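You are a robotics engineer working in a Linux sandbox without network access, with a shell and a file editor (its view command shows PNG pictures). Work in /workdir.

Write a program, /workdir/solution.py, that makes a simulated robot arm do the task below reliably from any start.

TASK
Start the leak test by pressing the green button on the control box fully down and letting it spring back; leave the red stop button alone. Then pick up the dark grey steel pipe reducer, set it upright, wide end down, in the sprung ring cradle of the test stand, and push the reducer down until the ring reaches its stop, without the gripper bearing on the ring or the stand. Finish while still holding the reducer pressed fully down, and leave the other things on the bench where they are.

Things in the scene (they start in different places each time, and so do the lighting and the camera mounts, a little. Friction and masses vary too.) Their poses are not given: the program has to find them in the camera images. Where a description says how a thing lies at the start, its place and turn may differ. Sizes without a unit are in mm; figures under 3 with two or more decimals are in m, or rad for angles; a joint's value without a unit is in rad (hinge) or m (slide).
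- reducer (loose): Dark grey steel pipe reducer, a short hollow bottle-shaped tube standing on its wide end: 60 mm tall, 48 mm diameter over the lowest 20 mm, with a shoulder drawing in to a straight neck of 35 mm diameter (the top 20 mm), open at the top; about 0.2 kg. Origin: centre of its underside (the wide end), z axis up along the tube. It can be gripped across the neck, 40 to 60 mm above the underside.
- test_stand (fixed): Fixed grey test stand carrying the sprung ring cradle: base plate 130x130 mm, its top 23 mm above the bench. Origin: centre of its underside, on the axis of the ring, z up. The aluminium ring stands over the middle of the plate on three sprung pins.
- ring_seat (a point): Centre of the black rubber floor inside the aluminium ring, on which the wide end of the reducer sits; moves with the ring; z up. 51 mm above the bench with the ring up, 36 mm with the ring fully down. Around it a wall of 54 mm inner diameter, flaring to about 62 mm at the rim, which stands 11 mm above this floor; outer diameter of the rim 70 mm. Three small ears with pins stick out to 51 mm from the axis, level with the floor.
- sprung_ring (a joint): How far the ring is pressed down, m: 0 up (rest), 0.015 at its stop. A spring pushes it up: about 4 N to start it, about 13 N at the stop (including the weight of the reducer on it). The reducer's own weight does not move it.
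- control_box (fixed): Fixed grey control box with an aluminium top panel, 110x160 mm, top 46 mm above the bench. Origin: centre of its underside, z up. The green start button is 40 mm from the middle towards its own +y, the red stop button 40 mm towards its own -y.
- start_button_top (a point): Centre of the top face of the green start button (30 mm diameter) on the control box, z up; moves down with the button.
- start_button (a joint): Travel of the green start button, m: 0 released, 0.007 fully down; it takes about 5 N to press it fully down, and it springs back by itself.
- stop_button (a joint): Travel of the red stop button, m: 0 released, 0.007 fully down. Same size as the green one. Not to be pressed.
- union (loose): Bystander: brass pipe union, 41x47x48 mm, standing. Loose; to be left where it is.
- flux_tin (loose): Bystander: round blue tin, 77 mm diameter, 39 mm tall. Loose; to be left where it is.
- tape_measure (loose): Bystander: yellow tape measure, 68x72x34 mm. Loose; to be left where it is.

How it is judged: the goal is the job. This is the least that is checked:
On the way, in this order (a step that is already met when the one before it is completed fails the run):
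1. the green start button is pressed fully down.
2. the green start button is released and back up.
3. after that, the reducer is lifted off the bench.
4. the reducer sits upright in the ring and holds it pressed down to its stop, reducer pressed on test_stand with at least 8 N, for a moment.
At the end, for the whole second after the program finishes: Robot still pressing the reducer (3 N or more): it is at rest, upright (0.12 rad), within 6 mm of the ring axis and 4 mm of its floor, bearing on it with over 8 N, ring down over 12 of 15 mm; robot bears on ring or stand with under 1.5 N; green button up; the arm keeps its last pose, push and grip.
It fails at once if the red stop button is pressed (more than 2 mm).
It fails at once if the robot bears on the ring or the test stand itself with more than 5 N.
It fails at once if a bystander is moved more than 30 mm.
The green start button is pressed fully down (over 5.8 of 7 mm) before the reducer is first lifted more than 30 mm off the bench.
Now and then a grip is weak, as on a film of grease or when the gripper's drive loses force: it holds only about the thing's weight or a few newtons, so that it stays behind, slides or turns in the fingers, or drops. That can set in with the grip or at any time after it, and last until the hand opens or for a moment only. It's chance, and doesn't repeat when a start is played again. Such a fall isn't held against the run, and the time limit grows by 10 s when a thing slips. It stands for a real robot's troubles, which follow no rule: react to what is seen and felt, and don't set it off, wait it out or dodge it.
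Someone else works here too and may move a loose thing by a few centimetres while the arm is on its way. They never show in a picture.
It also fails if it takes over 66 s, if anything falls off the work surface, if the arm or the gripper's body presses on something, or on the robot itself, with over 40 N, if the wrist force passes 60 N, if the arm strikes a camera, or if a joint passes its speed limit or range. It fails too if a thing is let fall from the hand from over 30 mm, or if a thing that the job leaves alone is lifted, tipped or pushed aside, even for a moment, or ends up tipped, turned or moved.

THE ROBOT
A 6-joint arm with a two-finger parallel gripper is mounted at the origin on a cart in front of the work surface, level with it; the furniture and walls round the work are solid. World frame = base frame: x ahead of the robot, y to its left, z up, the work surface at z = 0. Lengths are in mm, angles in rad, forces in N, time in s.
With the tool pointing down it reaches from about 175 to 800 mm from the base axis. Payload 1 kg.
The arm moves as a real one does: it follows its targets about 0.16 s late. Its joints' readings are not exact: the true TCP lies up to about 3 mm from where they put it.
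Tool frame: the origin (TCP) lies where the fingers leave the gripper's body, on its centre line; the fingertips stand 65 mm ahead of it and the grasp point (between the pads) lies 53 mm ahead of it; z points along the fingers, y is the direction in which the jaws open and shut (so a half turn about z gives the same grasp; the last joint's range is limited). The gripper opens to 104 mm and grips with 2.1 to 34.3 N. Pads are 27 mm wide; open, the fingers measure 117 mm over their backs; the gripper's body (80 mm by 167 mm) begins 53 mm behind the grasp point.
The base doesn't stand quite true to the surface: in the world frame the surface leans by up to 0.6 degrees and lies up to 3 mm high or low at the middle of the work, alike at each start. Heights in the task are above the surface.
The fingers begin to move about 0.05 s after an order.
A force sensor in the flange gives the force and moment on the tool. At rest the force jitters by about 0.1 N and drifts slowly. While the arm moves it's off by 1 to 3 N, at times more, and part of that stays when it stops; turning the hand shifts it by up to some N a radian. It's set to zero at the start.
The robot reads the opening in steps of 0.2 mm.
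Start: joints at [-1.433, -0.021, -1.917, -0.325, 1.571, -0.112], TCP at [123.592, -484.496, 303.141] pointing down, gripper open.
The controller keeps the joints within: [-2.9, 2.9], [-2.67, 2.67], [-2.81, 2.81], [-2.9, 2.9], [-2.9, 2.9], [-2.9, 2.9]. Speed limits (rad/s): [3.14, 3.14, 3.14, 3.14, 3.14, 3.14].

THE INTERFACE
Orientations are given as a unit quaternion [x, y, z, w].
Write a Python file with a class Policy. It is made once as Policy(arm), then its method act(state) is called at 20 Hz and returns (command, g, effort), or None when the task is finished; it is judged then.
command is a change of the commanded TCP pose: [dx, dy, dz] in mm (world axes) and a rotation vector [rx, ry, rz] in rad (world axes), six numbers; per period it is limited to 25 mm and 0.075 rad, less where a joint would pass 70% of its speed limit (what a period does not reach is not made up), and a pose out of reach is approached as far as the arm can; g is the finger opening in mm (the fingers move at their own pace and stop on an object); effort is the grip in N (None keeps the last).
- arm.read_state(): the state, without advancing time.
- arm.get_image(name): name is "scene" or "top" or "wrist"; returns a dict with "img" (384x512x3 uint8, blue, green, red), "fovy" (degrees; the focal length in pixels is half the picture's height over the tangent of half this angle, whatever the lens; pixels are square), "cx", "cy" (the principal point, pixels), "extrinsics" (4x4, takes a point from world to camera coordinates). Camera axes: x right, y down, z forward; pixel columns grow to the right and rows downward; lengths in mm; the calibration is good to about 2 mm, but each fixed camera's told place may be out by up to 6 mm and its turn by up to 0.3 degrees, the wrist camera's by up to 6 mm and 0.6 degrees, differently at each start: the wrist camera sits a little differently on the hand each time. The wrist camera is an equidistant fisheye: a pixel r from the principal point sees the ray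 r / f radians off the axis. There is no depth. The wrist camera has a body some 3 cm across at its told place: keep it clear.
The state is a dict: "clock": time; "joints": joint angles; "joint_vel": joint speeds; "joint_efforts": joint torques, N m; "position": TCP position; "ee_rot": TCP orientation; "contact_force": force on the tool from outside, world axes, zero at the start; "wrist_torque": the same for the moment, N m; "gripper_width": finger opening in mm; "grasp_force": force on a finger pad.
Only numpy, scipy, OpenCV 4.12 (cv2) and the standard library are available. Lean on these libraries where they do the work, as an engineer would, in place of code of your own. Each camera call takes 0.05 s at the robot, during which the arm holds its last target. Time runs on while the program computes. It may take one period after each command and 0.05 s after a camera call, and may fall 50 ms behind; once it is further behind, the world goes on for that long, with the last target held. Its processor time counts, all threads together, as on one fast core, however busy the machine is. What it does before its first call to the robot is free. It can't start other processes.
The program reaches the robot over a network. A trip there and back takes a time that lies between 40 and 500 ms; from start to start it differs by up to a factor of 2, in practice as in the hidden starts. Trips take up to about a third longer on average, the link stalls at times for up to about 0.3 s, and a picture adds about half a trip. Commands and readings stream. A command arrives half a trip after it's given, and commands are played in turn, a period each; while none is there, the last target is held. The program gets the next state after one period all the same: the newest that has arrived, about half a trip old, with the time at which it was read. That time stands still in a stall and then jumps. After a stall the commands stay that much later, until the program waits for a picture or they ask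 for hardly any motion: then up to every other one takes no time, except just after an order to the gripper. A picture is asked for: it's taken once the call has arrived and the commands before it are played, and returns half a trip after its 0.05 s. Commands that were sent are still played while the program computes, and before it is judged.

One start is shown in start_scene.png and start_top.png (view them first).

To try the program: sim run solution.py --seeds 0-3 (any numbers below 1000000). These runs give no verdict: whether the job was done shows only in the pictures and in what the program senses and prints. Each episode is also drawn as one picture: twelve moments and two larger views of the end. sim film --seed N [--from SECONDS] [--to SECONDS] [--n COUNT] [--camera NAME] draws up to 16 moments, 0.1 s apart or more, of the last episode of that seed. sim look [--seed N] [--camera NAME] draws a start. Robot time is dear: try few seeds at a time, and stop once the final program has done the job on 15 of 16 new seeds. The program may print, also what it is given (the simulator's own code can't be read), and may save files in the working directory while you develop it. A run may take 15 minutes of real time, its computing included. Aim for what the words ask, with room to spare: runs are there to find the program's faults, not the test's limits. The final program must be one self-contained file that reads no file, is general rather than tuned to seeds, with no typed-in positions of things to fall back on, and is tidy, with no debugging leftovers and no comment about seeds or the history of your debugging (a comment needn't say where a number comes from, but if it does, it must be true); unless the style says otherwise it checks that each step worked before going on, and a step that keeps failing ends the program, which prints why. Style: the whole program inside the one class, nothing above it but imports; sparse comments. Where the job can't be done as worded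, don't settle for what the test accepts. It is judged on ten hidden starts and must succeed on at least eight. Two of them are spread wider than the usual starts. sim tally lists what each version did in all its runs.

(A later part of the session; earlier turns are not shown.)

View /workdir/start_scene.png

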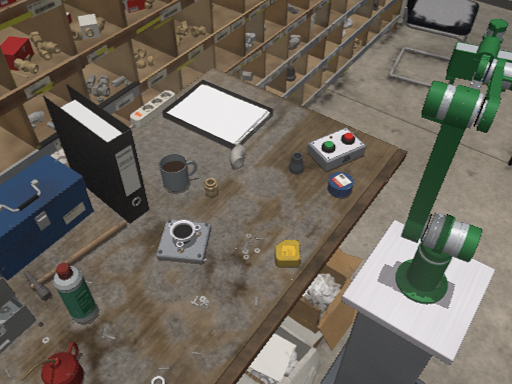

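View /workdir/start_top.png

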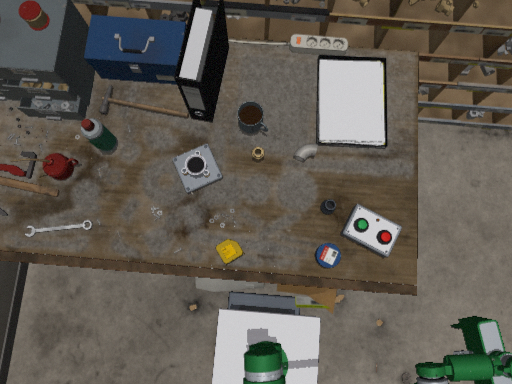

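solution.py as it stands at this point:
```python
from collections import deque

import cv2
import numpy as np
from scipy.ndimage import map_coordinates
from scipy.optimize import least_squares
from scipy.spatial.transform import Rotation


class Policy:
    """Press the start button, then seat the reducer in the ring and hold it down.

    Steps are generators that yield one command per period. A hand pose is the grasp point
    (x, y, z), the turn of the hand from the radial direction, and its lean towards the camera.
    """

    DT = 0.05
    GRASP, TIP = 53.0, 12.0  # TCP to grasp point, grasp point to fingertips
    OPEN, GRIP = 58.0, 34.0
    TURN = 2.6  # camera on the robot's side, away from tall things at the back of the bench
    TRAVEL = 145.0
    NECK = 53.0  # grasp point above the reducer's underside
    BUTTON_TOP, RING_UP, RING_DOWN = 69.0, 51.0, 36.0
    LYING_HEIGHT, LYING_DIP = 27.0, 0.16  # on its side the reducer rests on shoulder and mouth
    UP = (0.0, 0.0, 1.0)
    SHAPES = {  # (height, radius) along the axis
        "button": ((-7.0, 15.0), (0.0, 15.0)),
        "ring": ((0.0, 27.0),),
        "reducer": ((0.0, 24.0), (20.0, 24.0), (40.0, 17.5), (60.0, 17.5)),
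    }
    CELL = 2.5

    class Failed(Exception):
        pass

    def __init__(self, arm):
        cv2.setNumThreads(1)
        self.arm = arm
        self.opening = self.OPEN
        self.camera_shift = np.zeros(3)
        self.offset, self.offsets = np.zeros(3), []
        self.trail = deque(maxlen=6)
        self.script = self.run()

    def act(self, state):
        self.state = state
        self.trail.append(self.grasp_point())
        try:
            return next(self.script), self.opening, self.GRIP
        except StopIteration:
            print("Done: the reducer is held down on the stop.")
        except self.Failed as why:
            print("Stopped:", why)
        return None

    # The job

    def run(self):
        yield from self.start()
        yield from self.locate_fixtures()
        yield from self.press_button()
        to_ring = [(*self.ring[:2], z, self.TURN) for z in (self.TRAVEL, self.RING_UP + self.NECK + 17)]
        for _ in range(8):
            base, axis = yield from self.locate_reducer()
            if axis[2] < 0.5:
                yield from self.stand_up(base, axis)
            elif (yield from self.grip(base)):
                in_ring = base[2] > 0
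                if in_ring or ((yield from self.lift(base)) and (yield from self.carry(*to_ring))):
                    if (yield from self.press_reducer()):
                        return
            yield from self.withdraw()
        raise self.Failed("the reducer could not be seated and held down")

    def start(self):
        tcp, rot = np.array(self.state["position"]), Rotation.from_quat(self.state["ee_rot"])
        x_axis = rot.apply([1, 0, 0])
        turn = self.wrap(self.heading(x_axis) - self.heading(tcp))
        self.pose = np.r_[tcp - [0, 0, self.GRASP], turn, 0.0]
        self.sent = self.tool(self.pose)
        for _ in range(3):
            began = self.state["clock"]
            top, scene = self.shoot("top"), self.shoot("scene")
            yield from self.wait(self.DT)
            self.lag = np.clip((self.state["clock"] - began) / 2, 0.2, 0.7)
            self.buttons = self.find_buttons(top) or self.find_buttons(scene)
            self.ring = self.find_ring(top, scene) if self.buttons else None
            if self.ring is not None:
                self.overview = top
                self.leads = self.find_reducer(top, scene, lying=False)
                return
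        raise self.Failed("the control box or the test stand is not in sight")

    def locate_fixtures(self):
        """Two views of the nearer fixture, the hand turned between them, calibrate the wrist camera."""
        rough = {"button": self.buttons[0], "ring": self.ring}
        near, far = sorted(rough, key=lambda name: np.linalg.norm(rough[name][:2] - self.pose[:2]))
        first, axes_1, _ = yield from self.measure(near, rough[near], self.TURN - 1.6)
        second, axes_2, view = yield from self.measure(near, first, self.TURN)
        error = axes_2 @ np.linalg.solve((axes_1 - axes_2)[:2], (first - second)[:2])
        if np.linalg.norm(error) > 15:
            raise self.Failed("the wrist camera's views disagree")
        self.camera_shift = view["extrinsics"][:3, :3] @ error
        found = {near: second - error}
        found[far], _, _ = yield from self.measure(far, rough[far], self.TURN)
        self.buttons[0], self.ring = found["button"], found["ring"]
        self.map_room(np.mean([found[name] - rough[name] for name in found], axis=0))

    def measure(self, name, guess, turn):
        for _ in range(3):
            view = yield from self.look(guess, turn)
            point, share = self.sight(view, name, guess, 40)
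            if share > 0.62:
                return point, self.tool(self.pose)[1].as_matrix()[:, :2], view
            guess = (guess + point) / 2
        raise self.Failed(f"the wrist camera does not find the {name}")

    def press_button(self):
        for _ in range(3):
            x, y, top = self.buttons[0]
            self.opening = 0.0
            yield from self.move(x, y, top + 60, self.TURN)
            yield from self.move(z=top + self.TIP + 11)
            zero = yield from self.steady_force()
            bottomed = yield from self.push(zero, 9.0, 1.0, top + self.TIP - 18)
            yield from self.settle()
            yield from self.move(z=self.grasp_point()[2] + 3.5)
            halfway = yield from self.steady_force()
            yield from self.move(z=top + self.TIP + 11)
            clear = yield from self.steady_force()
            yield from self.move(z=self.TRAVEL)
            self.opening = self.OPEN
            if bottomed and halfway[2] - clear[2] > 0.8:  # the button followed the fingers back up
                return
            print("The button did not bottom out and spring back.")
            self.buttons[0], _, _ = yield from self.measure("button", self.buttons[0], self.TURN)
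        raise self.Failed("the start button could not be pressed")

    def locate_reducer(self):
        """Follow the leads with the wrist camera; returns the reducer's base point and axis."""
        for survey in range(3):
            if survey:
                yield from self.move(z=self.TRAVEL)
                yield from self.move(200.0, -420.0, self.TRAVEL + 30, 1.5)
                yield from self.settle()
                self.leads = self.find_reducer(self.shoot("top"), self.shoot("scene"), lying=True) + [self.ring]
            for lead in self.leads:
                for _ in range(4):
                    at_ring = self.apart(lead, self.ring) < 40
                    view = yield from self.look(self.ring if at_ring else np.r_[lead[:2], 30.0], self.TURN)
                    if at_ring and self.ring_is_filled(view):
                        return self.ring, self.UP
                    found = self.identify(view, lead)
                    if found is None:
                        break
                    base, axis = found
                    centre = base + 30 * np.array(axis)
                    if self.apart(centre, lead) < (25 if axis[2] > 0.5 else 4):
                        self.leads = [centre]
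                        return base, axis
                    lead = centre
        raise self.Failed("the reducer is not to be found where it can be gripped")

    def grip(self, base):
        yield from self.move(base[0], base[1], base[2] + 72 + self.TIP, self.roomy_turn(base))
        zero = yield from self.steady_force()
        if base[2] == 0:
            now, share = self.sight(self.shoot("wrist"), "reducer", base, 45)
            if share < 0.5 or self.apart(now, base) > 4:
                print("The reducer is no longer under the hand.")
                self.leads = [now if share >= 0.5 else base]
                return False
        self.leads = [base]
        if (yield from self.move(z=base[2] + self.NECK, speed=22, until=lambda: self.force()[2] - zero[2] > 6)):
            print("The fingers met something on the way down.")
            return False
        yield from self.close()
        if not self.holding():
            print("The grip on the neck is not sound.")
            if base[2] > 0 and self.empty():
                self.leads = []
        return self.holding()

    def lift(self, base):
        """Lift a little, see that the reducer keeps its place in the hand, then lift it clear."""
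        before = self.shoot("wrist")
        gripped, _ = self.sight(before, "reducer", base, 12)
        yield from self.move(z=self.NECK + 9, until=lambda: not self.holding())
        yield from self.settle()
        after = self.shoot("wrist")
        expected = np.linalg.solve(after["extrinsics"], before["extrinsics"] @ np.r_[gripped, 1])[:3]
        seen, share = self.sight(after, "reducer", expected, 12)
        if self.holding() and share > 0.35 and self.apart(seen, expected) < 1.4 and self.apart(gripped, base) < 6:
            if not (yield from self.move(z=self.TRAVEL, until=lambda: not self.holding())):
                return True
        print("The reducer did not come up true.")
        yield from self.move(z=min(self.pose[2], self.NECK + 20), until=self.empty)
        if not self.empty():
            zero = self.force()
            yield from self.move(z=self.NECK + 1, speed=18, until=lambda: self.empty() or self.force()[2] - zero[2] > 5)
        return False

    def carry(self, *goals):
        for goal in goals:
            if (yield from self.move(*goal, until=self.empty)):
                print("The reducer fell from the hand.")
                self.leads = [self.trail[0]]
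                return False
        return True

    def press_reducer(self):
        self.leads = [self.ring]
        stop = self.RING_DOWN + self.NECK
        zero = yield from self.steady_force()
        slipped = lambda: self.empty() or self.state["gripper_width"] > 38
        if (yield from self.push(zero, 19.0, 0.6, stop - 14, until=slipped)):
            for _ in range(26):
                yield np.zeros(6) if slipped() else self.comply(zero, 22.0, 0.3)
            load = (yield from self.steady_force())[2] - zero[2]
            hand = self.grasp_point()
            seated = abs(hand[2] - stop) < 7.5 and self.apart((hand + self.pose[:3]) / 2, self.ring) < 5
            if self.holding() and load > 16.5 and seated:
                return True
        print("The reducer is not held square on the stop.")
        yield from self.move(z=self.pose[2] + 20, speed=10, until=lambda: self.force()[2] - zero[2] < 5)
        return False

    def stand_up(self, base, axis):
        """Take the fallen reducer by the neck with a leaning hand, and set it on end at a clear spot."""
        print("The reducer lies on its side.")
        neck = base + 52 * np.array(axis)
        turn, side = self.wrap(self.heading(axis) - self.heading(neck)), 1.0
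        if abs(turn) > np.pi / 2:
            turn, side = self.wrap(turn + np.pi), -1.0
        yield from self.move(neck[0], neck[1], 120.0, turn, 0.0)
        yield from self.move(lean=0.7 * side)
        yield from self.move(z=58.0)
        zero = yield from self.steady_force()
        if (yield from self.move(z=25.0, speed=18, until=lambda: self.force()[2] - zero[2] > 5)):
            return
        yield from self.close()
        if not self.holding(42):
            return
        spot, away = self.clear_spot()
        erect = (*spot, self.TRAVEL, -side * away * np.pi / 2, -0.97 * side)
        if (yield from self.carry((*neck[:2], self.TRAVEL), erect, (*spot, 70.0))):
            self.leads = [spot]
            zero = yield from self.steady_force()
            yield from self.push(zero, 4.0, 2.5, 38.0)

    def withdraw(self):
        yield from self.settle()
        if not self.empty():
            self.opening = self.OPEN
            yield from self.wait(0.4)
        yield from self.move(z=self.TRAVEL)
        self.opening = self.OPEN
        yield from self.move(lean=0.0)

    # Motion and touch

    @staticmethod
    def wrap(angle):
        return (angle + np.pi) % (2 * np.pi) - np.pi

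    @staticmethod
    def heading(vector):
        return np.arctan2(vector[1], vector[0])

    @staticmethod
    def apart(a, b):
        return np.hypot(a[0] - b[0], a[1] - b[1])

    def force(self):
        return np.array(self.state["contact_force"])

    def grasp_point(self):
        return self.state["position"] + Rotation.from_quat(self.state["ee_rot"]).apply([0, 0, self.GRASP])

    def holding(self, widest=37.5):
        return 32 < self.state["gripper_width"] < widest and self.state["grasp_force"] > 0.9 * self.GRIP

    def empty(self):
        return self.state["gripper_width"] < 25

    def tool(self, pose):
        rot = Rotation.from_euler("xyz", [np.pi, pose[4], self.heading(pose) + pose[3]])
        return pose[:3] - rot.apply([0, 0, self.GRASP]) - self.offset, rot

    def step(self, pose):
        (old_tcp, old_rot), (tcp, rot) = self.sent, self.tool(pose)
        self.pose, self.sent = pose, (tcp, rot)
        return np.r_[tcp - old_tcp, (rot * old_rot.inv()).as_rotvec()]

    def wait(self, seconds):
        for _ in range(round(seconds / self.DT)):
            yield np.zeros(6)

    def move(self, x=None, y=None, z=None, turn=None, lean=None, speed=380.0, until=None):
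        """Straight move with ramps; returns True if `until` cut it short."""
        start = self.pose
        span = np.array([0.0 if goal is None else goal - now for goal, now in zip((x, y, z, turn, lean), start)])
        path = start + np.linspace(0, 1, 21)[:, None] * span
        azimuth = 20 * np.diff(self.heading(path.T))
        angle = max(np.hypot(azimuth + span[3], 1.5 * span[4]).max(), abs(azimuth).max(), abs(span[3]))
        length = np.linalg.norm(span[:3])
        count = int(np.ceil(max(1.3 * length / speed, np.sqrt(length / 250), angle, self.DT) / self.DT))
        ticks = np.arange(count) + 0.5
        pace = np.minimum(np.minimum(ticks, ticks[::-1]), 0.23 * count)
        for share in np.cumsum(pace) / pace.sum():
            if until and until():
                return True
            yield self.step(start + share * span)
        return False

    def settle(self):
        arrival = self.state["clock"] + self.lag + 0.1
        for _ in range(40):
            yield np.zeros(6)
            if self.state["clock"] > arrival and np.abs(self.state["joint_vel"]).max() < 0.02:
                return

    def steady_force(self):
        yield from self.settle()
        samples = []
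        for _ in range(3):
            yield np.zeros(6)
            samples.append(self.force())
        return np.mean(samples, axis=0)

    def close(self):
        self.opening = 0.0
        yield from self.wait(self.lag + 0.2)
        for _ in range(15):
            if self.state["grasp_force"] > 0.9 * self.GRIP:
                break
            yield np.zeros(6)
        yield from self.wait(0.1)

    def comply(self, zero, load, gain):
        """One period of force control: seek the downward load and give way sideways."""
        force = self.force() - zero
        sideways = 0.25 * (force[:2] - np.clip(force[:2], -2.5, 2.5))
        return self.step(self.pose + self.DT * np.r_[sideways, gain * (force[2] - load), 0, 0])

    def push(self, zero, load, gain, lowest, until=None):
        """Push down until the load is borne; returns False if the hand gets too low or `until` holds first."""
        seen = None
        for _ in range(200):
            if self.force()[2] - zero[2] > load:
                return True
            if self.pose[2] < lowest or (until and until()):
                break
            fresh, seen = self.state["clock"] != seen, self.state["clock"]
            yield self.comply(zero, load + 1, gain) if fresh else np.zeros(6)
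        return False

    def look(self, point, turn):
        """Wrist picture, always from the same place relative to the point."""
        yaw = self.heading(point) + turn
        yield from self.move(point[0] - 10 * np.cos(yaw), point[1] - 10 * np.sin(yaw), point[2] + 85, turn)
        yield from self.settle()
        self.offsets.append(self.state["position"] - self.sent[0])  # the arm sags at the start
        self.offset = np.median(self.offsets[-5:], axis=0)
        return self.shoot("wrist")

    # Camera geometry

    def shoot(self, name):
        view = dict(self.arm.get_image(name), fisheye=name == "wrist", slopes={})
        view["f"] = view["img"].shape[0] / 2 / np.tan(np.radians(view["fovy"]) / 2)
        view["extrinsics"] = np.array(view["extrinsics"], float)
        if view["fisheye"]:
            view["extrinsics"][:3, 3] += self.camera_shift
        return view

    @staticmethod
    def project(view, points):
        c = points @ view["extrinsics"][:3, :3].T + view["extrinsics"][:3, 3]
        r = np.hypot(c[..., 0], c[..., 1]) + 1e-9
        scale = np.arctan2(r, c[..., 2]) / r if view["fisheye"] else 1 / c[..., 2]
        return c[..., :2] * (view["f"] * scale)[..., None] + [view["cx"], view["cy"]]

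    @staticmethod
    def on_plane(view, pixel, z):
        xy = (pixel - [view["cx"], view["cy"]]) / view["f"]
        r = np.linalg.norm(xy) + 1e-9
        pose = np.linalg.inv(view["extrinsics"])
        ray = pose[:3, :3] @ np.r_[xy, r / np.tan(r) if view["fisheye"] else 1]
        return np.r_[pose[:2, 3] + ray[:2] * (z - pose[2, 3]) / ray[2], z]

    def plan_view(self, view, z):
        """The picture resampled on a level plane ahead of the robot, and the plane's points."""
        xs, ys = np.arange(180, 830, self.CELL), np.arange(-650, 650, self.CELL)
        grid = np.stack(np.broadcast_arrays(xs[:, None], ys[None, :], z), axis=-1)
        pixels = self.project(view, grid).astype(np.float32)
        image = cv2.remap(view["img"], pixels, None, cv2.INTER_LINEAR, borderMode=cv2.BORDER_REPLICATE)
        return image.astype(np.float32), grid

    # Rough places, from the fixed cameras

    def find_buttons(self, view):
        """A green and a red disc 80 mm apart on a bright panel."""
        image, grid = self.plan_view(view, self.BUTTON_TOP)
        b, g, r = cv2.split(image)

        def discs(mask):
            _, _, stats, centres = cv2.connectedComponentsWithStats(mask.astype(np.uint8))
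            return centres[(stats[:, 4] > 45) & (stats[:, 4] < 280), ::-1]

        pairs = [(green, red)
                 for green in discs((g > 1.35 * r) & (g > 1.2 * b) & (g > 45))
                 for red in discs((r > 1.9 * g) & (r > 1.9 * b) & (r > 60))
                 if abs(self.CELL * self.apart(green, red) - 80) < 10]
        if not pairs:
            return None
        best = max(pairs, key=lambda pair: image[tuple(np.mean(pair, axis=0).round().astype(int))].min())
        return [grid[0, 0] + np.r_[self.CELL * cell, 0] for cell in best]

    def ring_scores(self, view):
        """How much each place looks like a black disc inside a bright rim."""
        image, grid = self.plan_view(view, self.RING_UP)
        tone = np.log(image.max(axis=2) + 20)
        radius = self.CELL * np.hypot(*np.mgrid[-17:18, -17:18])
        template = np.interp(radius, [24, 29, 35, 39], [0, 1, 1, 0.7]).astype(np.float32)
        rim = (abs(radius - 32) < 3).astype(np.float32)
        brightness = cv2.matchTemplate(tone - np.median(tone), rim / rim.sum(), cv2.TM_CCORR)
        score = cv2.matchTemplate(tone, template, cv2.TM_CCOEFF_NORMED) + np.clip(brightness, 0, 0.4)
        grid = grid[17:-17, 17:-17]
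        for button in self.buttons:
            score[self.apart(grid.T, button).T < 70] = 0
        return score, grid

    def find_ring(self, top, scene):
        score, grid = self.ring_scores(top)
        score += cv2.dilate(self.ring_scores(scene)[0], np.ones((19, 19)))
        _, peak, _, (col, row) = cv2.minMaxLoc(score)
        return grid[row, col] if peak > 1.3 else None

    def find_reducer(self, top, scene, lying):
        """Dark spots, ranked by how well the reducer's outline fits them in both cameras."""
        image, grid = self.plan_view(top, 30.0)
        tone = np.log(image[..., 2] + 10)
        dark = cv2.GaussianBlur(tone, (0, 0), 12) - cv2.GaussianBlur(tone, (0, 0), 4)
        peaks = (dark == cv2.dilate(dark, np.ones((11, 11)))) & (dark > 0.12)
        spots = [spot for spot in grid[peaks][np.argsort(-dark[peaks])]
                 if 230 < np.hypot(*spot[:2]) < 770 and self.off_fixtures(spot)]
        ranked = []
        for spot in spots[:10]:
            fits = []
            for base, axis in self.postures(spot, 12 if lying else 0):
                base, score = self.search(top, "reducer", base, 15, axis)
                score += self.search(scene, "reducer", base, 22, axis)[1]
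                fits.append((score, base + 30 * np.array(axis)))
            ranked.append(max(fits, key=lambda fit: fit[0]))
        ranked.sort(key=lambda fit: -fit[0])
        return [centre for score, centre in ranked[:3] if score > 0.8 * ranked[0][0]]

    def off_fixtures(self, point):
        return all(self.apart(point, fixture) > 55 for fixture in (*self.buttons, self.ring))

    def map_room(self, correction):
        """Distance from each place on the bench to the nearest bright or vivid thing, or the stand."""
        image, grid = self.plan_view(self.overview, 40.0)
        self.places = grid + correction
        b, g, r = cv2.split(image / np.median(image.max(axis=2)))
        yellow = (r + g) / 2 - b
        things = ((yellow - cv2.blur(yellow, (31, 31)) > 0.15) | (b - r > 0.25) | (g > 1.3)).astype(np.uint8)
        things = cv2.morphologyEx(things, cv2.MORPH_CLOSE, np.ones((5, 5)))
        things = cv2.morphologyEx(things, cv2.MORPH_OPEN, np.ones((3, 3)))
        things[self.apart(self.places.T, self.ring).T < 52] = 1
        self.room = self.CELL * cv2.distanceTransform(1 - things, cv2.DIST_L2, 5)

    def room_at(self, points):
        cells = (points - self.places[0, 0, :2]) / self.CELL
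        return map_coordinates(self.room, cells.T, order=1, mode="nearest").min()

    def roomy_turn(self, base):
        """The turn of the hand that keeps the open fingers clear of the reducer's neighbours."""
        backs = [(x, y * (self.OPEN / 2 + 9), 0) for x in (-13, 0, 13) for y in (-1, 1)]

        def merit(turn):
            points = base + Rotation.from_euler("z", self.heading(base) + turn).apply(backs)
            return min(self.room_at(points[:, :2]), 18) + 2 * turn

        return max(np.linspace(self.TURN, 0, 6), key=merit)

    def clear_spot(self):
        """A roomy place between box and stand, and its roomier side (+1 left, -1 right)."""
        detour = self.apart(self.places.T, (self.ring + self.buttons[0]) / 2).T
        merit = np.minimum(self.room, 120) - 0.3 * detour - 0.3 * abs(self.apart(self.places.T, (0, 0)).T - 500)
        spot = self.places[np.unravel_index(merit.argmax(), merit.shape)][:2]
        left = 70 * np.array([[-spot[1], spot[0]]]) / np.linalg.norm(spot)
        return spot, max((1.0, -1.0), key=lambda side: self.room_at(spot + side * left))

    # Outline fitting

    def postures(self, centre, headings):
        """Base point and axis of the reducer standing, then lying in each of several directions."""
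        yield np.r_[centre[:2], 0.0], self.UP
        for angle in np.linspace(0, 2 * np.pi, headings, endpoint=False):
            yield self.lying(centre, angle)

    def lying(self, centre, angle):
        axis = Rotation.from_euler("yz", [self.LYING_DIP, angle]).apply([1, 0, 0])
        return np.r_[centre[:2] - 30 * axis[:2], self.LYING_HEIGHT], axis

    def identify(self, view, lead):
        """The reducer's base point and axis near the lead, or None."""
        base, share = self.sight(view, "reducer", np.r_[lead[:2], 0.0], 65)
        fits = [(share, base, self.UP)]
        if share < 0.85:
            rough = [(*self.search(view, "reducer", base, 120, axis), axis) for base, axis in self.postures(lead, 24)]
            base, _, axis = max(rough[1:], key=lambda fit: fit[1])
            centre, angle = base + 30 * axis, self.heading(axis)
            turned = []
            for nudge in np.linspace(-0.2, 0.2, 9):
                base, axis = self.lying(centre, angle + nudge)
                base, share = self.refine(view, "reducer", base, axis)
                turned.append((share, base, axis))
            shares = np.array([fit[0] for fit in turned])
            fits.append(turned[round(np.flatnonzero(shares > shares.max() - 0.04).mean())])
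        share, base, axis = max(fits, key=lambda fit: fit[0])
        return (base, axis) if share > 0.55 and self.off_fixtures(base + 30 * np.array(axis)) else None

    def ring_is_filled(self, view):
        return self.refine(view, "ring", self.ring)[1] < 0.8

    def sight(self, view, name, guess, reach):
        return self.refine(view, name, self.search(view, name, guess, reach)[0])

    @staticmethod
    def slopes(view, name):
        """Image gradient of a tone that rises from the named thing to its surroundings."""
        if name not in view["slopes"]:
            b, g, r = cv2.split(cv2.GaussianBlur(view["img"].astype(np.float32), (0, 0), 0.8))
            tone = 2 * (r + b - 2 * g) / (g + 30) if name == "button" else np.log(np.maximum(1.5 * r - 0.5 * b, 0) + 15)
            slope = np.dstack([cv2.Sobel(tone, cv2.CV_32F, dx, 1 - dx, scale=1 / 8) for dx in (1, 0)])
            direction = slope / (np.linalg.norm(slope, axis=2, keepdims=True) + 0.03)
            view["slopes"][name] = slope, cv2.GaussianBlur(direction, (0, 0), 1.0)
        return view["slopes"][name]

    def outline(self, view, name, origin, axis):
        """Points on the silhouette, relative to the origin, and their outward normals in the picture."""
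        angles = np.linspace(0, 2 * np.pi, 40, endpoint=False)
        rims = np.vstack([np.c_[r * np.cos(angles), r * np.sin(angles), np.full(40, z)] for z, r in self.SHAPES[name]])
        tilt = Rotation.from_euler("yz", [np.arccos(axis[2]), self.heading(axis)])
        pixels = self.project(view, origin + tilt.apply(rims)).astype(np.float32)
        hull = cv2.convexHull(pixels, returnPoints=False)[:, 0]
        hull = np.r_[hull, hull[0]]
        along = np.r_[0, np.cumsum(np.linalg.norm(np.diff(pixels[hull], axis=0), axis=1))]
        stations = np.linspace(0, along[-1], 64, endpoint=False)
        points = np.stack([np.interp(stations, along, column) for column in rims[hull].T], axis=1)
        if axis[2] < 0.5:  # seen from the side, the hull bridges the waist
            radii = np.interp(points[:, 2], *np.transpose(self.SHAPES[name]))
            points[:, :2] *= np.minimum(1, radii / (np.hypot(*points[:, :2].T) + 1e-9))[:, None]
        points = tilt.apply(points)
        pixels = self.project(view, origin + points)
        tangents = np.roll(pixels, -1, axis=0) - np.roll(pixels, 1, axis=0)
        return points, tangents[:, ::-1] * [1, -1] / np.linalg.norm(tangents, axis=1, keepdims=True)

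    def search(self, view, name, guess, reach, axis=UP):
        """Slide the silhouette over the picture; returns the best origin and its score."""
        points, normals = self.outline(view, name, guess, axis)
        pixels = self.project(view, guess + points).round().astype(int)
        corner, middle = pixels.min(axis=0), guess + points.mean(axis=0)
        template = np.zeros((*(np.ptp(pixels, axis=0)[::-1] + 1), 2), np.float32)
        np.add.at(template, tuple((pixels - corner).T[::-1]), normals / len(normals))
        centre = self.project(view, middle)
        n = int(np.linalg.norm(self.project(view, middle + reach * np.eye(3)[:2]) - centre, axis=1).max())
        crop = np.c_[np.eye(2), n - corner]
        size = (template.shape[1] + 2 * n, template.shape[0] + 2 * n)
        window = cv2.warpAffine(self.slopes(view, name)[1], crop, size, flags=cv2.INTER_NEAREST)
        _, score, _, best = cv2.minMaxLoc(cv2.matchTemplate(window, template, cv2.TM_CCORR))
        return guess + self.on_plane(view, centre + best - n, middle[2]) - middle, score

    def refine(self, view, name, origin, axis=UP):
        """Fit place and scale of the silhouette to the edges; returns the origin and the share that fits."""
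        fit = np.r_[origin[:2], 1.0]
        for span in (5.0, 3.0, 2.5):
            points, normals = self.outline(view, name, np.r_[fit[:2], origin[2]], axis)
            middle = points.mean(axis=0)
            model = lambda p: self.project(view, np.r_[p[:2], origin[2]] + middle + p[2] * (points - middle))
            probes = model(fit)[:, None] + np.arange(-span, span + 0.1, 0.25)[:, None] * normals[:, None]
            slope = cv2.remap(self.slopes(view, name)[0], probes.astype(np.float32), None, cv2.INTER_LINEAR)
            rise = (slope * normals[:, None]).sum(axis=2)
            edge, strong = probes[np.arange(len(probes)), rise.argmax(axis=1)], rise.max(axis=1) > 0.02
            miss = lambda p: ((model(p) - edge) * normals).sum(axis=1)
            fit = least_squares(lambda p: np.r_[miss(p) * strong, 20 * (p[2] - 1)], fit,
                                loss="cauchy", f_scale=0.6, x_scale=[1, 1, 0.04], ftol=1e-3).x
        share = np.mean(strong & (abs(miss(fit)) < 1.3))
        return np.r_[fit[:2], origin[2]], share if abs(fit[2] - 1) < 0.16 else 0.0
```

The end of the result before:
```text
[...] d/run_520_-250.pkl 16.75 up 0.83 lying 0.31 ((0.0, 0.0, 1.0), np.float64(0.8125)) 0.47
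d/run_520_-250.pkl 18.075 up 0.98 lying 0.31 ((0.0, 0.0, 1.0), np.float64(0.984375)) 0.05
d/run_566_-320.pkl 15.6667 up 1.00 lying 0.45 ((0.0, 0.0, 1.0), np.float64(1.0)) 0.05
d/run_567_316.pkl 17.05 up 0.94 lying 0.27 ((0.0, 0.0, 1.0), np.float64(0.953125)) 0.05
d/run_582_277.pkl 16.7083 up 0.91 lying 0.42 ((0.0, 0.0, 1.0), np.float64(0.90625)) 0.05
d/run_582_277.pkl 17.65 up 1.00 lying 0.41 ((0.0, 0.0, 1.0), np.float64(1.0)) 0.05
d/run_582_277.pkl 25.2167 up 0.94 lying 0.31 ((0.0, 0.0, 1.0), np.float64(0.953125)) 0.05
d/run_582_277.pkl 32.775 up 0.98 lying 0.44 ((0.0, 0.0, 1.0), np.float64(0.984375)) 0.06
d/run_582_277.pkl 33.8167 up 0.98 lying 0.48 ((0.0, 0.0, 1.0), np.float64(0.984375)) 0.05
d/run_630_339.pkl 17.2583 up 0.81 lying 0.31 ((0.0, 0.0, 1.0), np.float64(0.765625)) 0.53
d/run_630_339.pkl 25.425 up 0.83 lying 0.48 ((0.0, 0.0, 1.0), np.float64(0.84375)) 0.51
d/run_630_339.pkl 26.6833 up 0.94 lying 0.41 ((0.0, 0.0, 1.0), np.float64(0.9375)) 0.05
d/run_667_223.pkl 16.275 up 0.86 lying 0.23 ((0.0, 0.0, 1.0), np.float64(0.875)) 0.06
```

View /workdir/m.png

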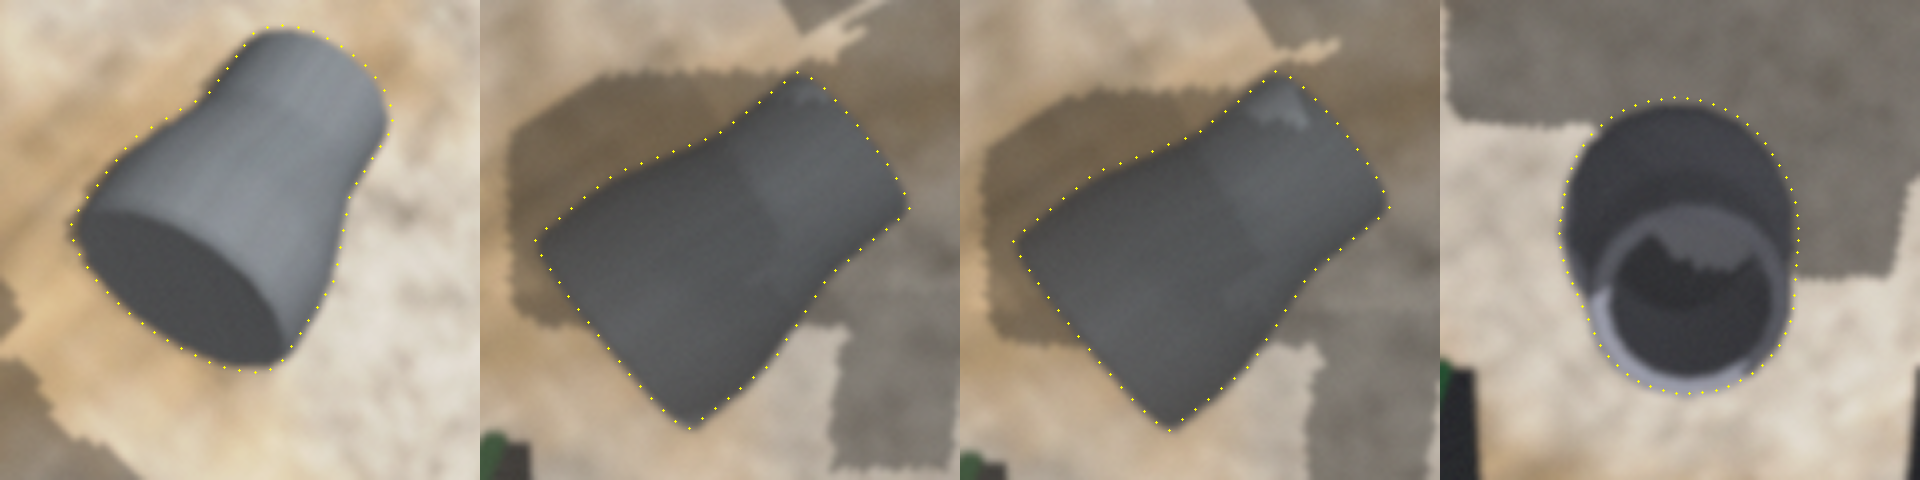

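```bash
cd /workdir; sed -i 's/if share > 0.55 and self.off/if share > 0.6 and self.off/' solution.py; sed -n 1,335p solution.py; awk 'length>120' solution.py
```

```text
from collections import deque

import cv2
import numpy as np
from scipy.ndimage import map_coordinates
from scipy.optimize import least_squares
from scipy.spatial.transform import Rotation


class Policy:
    """Press the start button, then seat the reducer in the ring and hold it down.

    Steps are generators that yield one command per period. A hand pose is the grasp point
    (x, y, z), the turn of the hand from the radial direction, and its lean towards the camera.
    """

    DT = 0.05
    GRASP, TIP = 53.0, 12.0  # TCP to grasp point, grasp point to fingertips
    OPEN, GRIP = 58.0, 34.0
    TURN = 2.6  # camera on the robot's side, away from tall things at the back of the bench
    TRAVEL = 145.0
    NECK = 53.0  # grasp point above the reducer's underside
    BUTTON_TOP, RING_UP, RING_DOWN = 69.0, 51.0, 36.0
    LYING_HEIGHT, LYING_DIP = 27.0, 0.16  # on its side the reducer rests on shoulder and mouth
    UP = (0.0, 0.0, 1.0)
    SHAPES = {  # (height, radius) along the axis
        "button": ((-7.0, 15.0), (0.0, 15.0)),
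        "ring": ((0.0, 27.0),),
        "reducer": ((0.0, 24.0), (20.0, 24.0), (40.0, 17.5), (60.0, 17.5)),
    }
    CELL = 2.5

    class Failed(Exception):
        pass

    def __init__(self, arm):
        cv2.setNumThreads(1)
        self.arm = arm
        self.opening = self.OPEN
        self.camera_shift = np.zeros(3)
        self.offset, self.offsets = np.zeros(3), []
        self.trail = deque(maxlen=6)
        self.script = self.run()

    def act(self, state):
        self.state = state
        self.trail.append(self.grasp_point())
        try:
            return next(self.script), self.opening, self.GRIP
        except StopIteration:
            print("Done: the reducer is held down on the stop.")
        except self.Failed as why:
            print("Stopped:", why)
        return None

    # The job

    def run(self):
        yield from self.start()
        yield from self.locate_fixtures()
        yield from self.press_button()
        to_ring = [(*self.ring[:2], z, self.TURN) for z in (self.TRAVEL, self.RING_UP + self.NECK + 17)]
        for _ in range(8):
            base, axis = yield from self.locate_reducer()
            if axis[2] < 0.5:
                yield from self.stand_up(base, axis)
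            elif (yield from self.grip(base)):
                in_ring = base[2] > 0
                if in_ring or ((yield from self.lift(base)) and (yield from self.carry(*to_ring))):
                    if (yield from self.press_reducer()):
                        return
            yield from self.withdraw()
        raise self.Failed("the reducer could not be seated and held down")

    def start(self):
        tcp, rot = np.array(self.state["position"]), Rotation.from_quat(self.state["ee_rot"])
        x_axis = rot.apply([1, 0, 0])
        turn = self.wrap(self.heading(x_axis) - self.heading(tcp))
        self.pose = np.r_[tcp - [0, 0, self.GRASP], turn, 0.0]
        self.sent = self.tool(self.pose)
        for _ in range(3):
            began = self.state["clock"]
            top, scene = self.shoot("top"), self.shoot("scene")
            yield from self.wait(self.DT)
            self.lag = np.clip((self.state["clock"] - began) / 2, 0.2, 0.7)
            self.buttons = self.find_buttons(top) or self.find_buttons(scene)
            self.ring = self.find_ring(top, scene) if self.buttons else None
            if self.ring is not None:
                self.overview = top
                self.leads = self.find_reducer(top, scene, lying=False)
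                return
        raise self.Failed("the control box or the test stand is not in sight")

    def locate_fixtures(self):
        """Two views of the nearer fixture, the hand turned between them, calibrate the wrist camera."""
        rough = {"button": self.buttons[0], "ring": self.ring}
        near, far = sorted(rough, key=lambda name: np.linalg.norm(rough[name][:2] - self.pose[:2]))
        first, axes_1, _ = yield from self.measure(near, rough[near], self.TURN - 1.6)
        second, axes_2, view = yield from self.measure(near, first, self.TURN)
        error = axes_2 @ np.linalg.solve((axes_1 - axes_2)[:2], (first - second)[:2])
        if np.linalg.norm(error) > 15:
            raise self.Failed("the wrist camera's views disagree")
        self.camera_shift = view["extrinsics"][:3, :3] @ error
        found = {near: second - error}
        found[far], _, _ = yield from self.measure(far, rough[far], self.TURN)
        self.buttons[0], self.ring = found["button"], found["ring"]
        self.map_room(np.mean([found[name] - rough[name] for name in found], axis=0))

    def measure(self, name, guess, turn):
        for _ in range(3):
            view = yield from self.look(guess, turn)
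            point, share = self.sight(view, name, guess, 40)
            if share > 0.62:
                return point, self.tool(self.pose)[1].as_matrix()[:, :2], view
            guess = (guess + point) / 2
        raise self.Failed(f"the wrist camera does not find the {name}")

    def press_button(self):
        for _ in range(3):
            x, y, top = self.buttons[0]
            self.opening = 0.0
            yield from self.move(x, y, top + 60, self.TURN)
            yield from self.move(z=top + self.TIP + 11)
            zero = yield from self.steady_force()
            bottomed = yield from self.push(zero, 9.0, 1.0, top + self.TIP - 18)
            yield from self.settle()
            yield from self.move(z=self.grasp_point()[2] + 3.5)
            halfway = yield from self.steady_force()
            yield from self.move(z=top + self.TIP + 11)
            clear = yield from self.steady_force()
            yield from self.move(z=self.TRAVEL)
            self.opening = self.OPEN
            if bottomed and halfway[2] - clear[2] > 0.8:  # the button followed the fingers back up
                return
            print("The button did not bottom out and spring back.")
            self.buttons[0], _, _ = yield from self.measure("button", self.buttons[0], self.TURN)
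        raise self.Failed("the start button could not be pressed")

    def locate_reducer(self):
        """Follow the leads with the wrist camera; returns the reducer's base point and axis."""
        for survey in range(3):
            if survey:
                yield from self.move(z=self.TRAVEL)
                yield from self.move(200.0, -420.0, self.TRAVEL + 30, 1.5)
                yield from self.settle()
                self.leads = self.find_reducer(self.shoot("top"), self.shoot("scene"), lying=True) + [self.ring]
            for lead in self.leads:
                for _ in range(4):
                    at_ring = self.apart(lead, self.ring) < 40
                    view = yield from self.look(self.ring if at_ring else np.r_[lead[:2], 30.0], self.TURN)
                    if at_ring and self.ring_is_filled(view):
                        return self.ring, self.UP
                    found = self.identify(view, lead)
                    if found is None:
                        break
                    base, axis = found
                    centre = base + 30 * np.array(axis)
                    if self.apart(centre, lead) < (25 if axis[2] > 0.5 else 4):
                        self.leads = [centre]
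                        return base, axis
                    lead = centre
        raise self.Failed("the reducer is not to be found where it can be gripped")

    def grip(self, base):
        yield from self.move(base[0], base[1], base[2] + 72 + self.TIP, self.roomy_turn(base))
        zero = yield from self.steady_force()
        if base[2] == 0:
            now, share = self.sight(self.shoot("wrist"), "reducer", base, 45)
            if share < 0.5 or self.apart(now, base) > 4:
                print("The reducer is no longer under the hand.")
                self.leads = [now if share >= 0.5 else base]
                return False
        self.leads = [base]
        if (yield from self.move(z=base[2] + self.NECK, speed=22, until=lambda: self.force()[2] - zero[2] > 6)):
            print("The fingers met something on the way down.")
            return False
        yield from self.close()
        if not self.holding():
            print("The grip on the neck is not sound.")
            if base[2] > 0 and self.empty():
                self.leads = []
        return self.holding()

    def lift(self, base):
        """Lift a little, see that the reducer keeps its place in the hand, then lift it clear."""
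        before = self.shoot("wrist")
        gripped, _ = self.sight(before, "reducer", base, 12)
        yield from self.move(z=self.NECK + 9, until=lambda: not self.holding())
        yield from self.settle()
        after = self.shoot("wrist")
        expected = np.linalg.solve(after["extrinsics"], before["extrinsics"] @ np.r_[gripped, 1])[:3]
        seen, share = self.sight(after, "reducer", expected, 12)
        if self.holding() and share > 0.35 and self.apart(seen, expected) < 1.4 and self.apart(gripped, base) < 6:
            if not (yield from self.move(z=self.TRAVEL, until=lambda: not self.holding())):
                return True
        print("The reducer did not come up true.")
        yield from self.move(z=min(self.pose[2], self.NECK + 20), until=self.empty)
        if not self.empty():
            zero = self.force()
            yield from self.move(z=self.NECK + 1, speed=18, until=lambda: self.empty() or self.force()[2] - zero[2] > 5)
        return False

    def carry(self, *goals):
        for goal in goals:
            if (yield from self.move(*goal, until=self.empty)):
                print("The reducer fell from the hand.")
                self.leads = [self.trail[0]]
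                return False
        return True

    def press_reducer(self):
        self.leads = [self.ring]
        stop = self.RING_DOWN + self.NECK
        zero = yield from self.steady_force()
        slipped = lambda: self.empty() or self.state["gripper_width"] > 38
        if (yield from self.push(zero, 19.0, 0.6, stop - 14, until=slipped)):
            for _ in range(26):
                yield np.zeros(6) if slipped() else self.comply(zero, 22.0, 0.3)
            load = (yield from self.steady_force())[2] - zero[2]
            hand = self.grasp_point()
            seated = abs(hand[2] - stop) < 7.5 and self.apart((hand + self.pose[:3]) / 2, self.ring) < 5
            if self.holding() and load > 16.5 and seated:
                return True
        print("The reducer is not held square on the stop.")
        yield from self.move(z=self.pose[2] + 20, speed=10, until=lambda: self.force()[2] - zero[2] < 5)
        return False

    def stand_up(self, base, axis):
        """Take the fallen reducer by the neck with a leaning hand, and set it on end at a clear spot."""
        print("The reducer lies on its side.")
        neck = base + 52 * np.array(axis)
        turn, side = self.wrap(self.heading(axis) - self.heading(neck)), 1.0
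        if abs(turn) > np.pi / 2:
            turn, side = self.wrap(turn + np.pi), -1.0
        yield from self.move(neck[0], neck[1], 120.0, turn, 0.0)
        yield from self.move(lean=0.7 * side)
        yield from self.move(z=58.0)
        zero = yield from self.steady_force()
        if (yield from self.move(z=25.0, speed=18, until=lambda: self.force()[2] - zero[2] > 5)):
            return
        yield from self.close()
        if not self.holding(42):
            return
        spot, away = self.clear_spot()
        erect = (*spot, self.TRAVEL, -side * away * np.pi / 2, -0.97 * side)
        if (yield from self.carry((*neck[:2], self.TRAVEL), erect, (*spot, 70.0))):
            self.leads = [spot]
            zero = yield from self.steady_force()
            yield from self.push(zero, 4.0, 2.5, 38.0)

    def withdraw(self):
        yield from self.settle()
        if not self.empty():
            self.opening = self.OPEN
            yield from self.wait(0.4)
        yield from self.move(z=self.TRAVEL)
        self.opening = self.OPEN
        yield from self.move(lean=0.0)

    # Motion and touch

    @staticmethod
    def wrap(angle):
        return (angle + np.pi) % (2 * np.pi) - np.pi

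    @staticmethod
    def heading(vector):
        return np.arctan2(vector[1], vector[0])

    @staticmethod
    def apart(a, b):
        return np.hypot(a[0] - b[0], a[1] - b[1])

    def force(self):
        return np.array(self.state["contact_force"])

    def grasp_point(self):
        return self.state["position"] + Rotation.from_quat(self.state["ee_rot"]).apply([0, 0, self.GRASP])

    def holding(self, widest=37.5):
        return 32 < self.state["gripper_width"] < widest and self.state["grasp_force"] > 0.9 * self.GRIP

    def empty(self):
        return self.state["gripper_width"] < 25

    def tool(self, pose):
        rot = Rotation.from_euler("xyz", [np.pi, pose[4], self.heading(pose) + pose[3]])
        return pose[:3] - rot.apply([0, 0, self.GRASP]) - self.offset, rot

    def step(self, pose):
        (old_tcp, old_rot), (tcp, rot) = self.sent, self.tool(pose)
        self.pose, self.sent = pose, (tcp, rot)
        return np.r_[tcp - old_tcp, (rot * old_rot.inv()).as_rotvec()]

    def wait(self, seconds):
        for _ in range(round(seconds / self.DT)):
            yield np.zeros(6)

    def move(self, x=None, y=None, z=None, turn=None, lean=None, speed=380.0, until=None):
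        """Straight move with ramps; returns True if `until` cut it short."""
        start = self.pose
        span = np.array([0.0 if goal is None else goal - now for goal, now in zip((x, y, z, turn, lean), start)])
        path = start + np.linspace(0, 1, 21)[:, None] * span
        azimuth = 20 * np.diff(self.heading(path.T))
        angle = max(np.hypot(azimuth + span[3], 1.5 * span[4]).max(), abs(azimuth).max(), abs(span[3]))
        length = np.linalg.norm(span[:3])
        count = int(np.ceil(max(1.3 * length / speed, np.sqrt(length / 250), angle, self.DT) / self.DT))
        ticks = np.arange(count) + 0.5
        pace = np.minimum(np.minimum(ticks, ticks[::-1]), 0.23 * count)
        for share in np.cumsum(pace) / pace.sum():
            if until and until():
                return True
            yield self.step(start + share * span)
        return False

    def settle(self):
        arrival = self.state["clock"] + self.lag + 0.1
        for _ in range(40):
            yield np.zeros(6)
            if self.state["clock"] > arrival and np.abs(self.state["joint_vel"]).max() < 0.02:
                return

    def steady_force(self):
        yield from self.settle()
        samples = []
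        for _ in range(3):
            yield np.zeros(6)
            samples.append(self.force())
        return np.mean(samples, axis=0)

    def close(self):
        self.opening = 0.0
        yield from self.wait(self.lag + 0.2)
        for _ in range(15):
            if self.state["grasp_force"] > 0.9 * self.GRIP:
```

```bash
cd /workdir; python3 - <<'E'
s=open('solution.py').read()
def rep(a,b):
    global s
    assert a in s,a
    s=s.replace(a,b)
rep("self.NECK + 20)","self.NECK + 25)")
rep("        self.trail = deque(maxlen=6)\n","        self.trail = deque(maxlen=6)\n        self.leads = []  # places where the reducer may be, likeliest first\n")
rep("    CELL = 2.5\n","    CELL = 2.5  # grid of the plan views\n")
open('solution.py','w').write(s)
E
sim run solution.py --seeds 200-207
```

```text
seed 200: ran (34.2 s, 0.23 s of it while the program computed)
  peaks (forces smoothed over 0.04 s; joint_speed as a share of its limit): {'wrist_N': 24.43, 'joint_speed': 0.41}
  printed:
    Done: the reducer is held down on the stop.
seed 201: ran (31.66 s, 0.06 s of it while the program computed)
  peaks (forces smoothed over 0.04 s; joint_speed as a share of its limit): {'wrist_N': 22.76, 'joint_speed': 0.41}
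  printed:
    Done: the reducer is held down on the stop.
seed 202: ran (30.81 s)
  peaks (forces smoothed over 0.04 s; joint_speed as a share of its limit): {'wrist_N': 27.77, 'joint_speed': 0.41}
  printed:
    Done: the reducer is held down on the stop.
seed 203: ran (31.47 s, 0.26 s of it while the program computed)
  peaks (forces smoothed over 0.04 s; joint_speed as a share of its limit): {'wrist_N': 21.98, 'joint_speed': 0.42}; upsets: ['reducer was moved 23 mm at 5.6 s']
  printed:
    Done: the reducer is held down on the stop.
seed 204: ran (31.68 s, 0.05 s of it while the program computed)
  peaks (forces smoothed over 0.04 s; joint_speed as a share of its limit): {'wrist_N': 23.27, 'joint_speed': 0.41}
  printed:
    Done: the reducer is held down on the stop.
seed 205: ran (32.44 s, 0.05 s of it while the program computed)
  peaks (forces smoothed over 0.04 s; joint_speed as a share of its limit): {'wrist_N': 22.79, 'joint_speed': 0.41}; upsets: ['reducer was moved 21 mm at 6.8 s']
  printed:
    Done: the reducer is held down on the stop.
seed 206: ran (54.45 s, 0.7 s of it while the program computed)
  peaks (forces smoothed over 0.04 s; joint_speed as a share of its limit): {'wrist_N': 21.55, 'joint_speed': 0.41}; upsets: ['reducer was moved 22 mm at 6.3 s']
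  printed:
    The reducer did not come up true.
    The reducer did not come up true.
    Done: the reducer is held down on the stop.
seed 207: ran (36.2 s, 0.38 s of it while the program computed)
  peaks (forces smoothed over 0.04 s; joint_speed as a share of its limit): {'wrist_N': 23.11, 'joint_speed': 0.41}; upsets: ['reducer was moved 16 mm at 5.9 s']
  printed:
    The grip on the neck is not sound.
    Done: the reducer is held down on the stop.
seed 200 drawn, picture: /workdir/pics/film_29_200.png
seed 201 drawn, picture: /workdir/pics/film_29_201.png
seed 202 drawn, picture: /workdir/pics/film_29_202.png
seed 203 drawn, picture: /workdir/pics/film_29_203.png
seed 204 drawn, picture: /workdir/pics/film_29_204.png
seed 205 drawn, picture: /workdir/pics/film_29_205.png
seed 206 drawn, picture: /workdir/pics/film_29_206.png
seed 207 drawn, picture: /workdir/pics/film_29_207.png
8 run
```

```bash
cd /workdir; python3 -c "
import cv2,numpy as np
I=[cv2.resize(cv2.imread(f'pics/film_29_{i}.png')[675:],None,fx=.8,fy=.8) for i in range(200,208)]
cv2.imwrite('m.png',np.vstack([np.hstack(I[i:i+2]) for i in range(0,8,2)]))"; sim film --seed 206 --from 20 --to 42.5 --n 16 --camera wrist
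```

View /workdir/m.png

```text
picture: /workdir/pics/part_2_206.png
```

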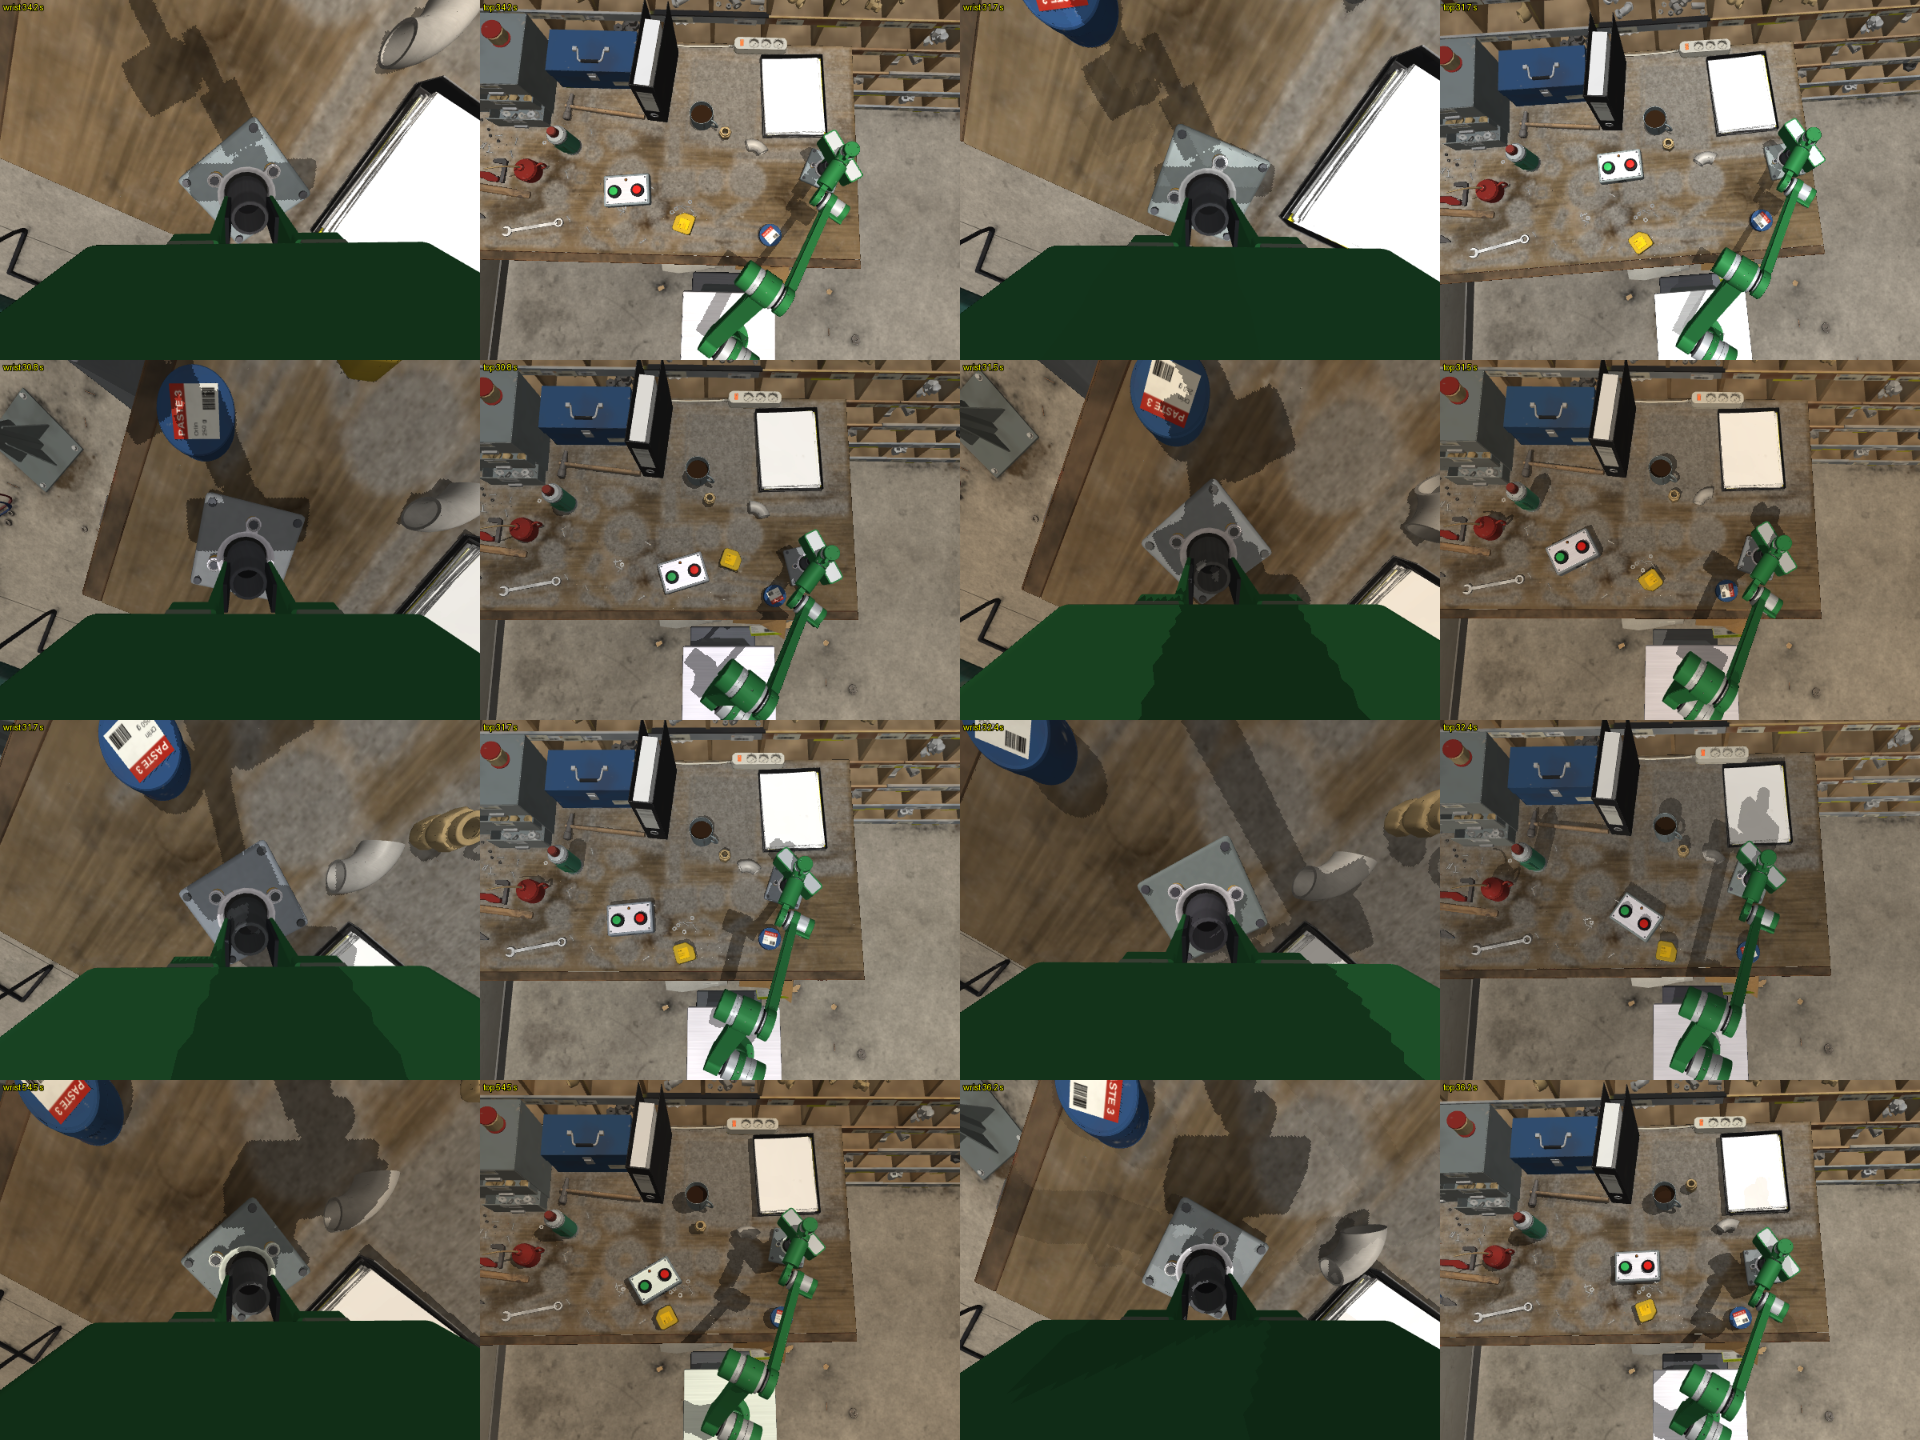

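View /workdir/pics/part_2_206.png

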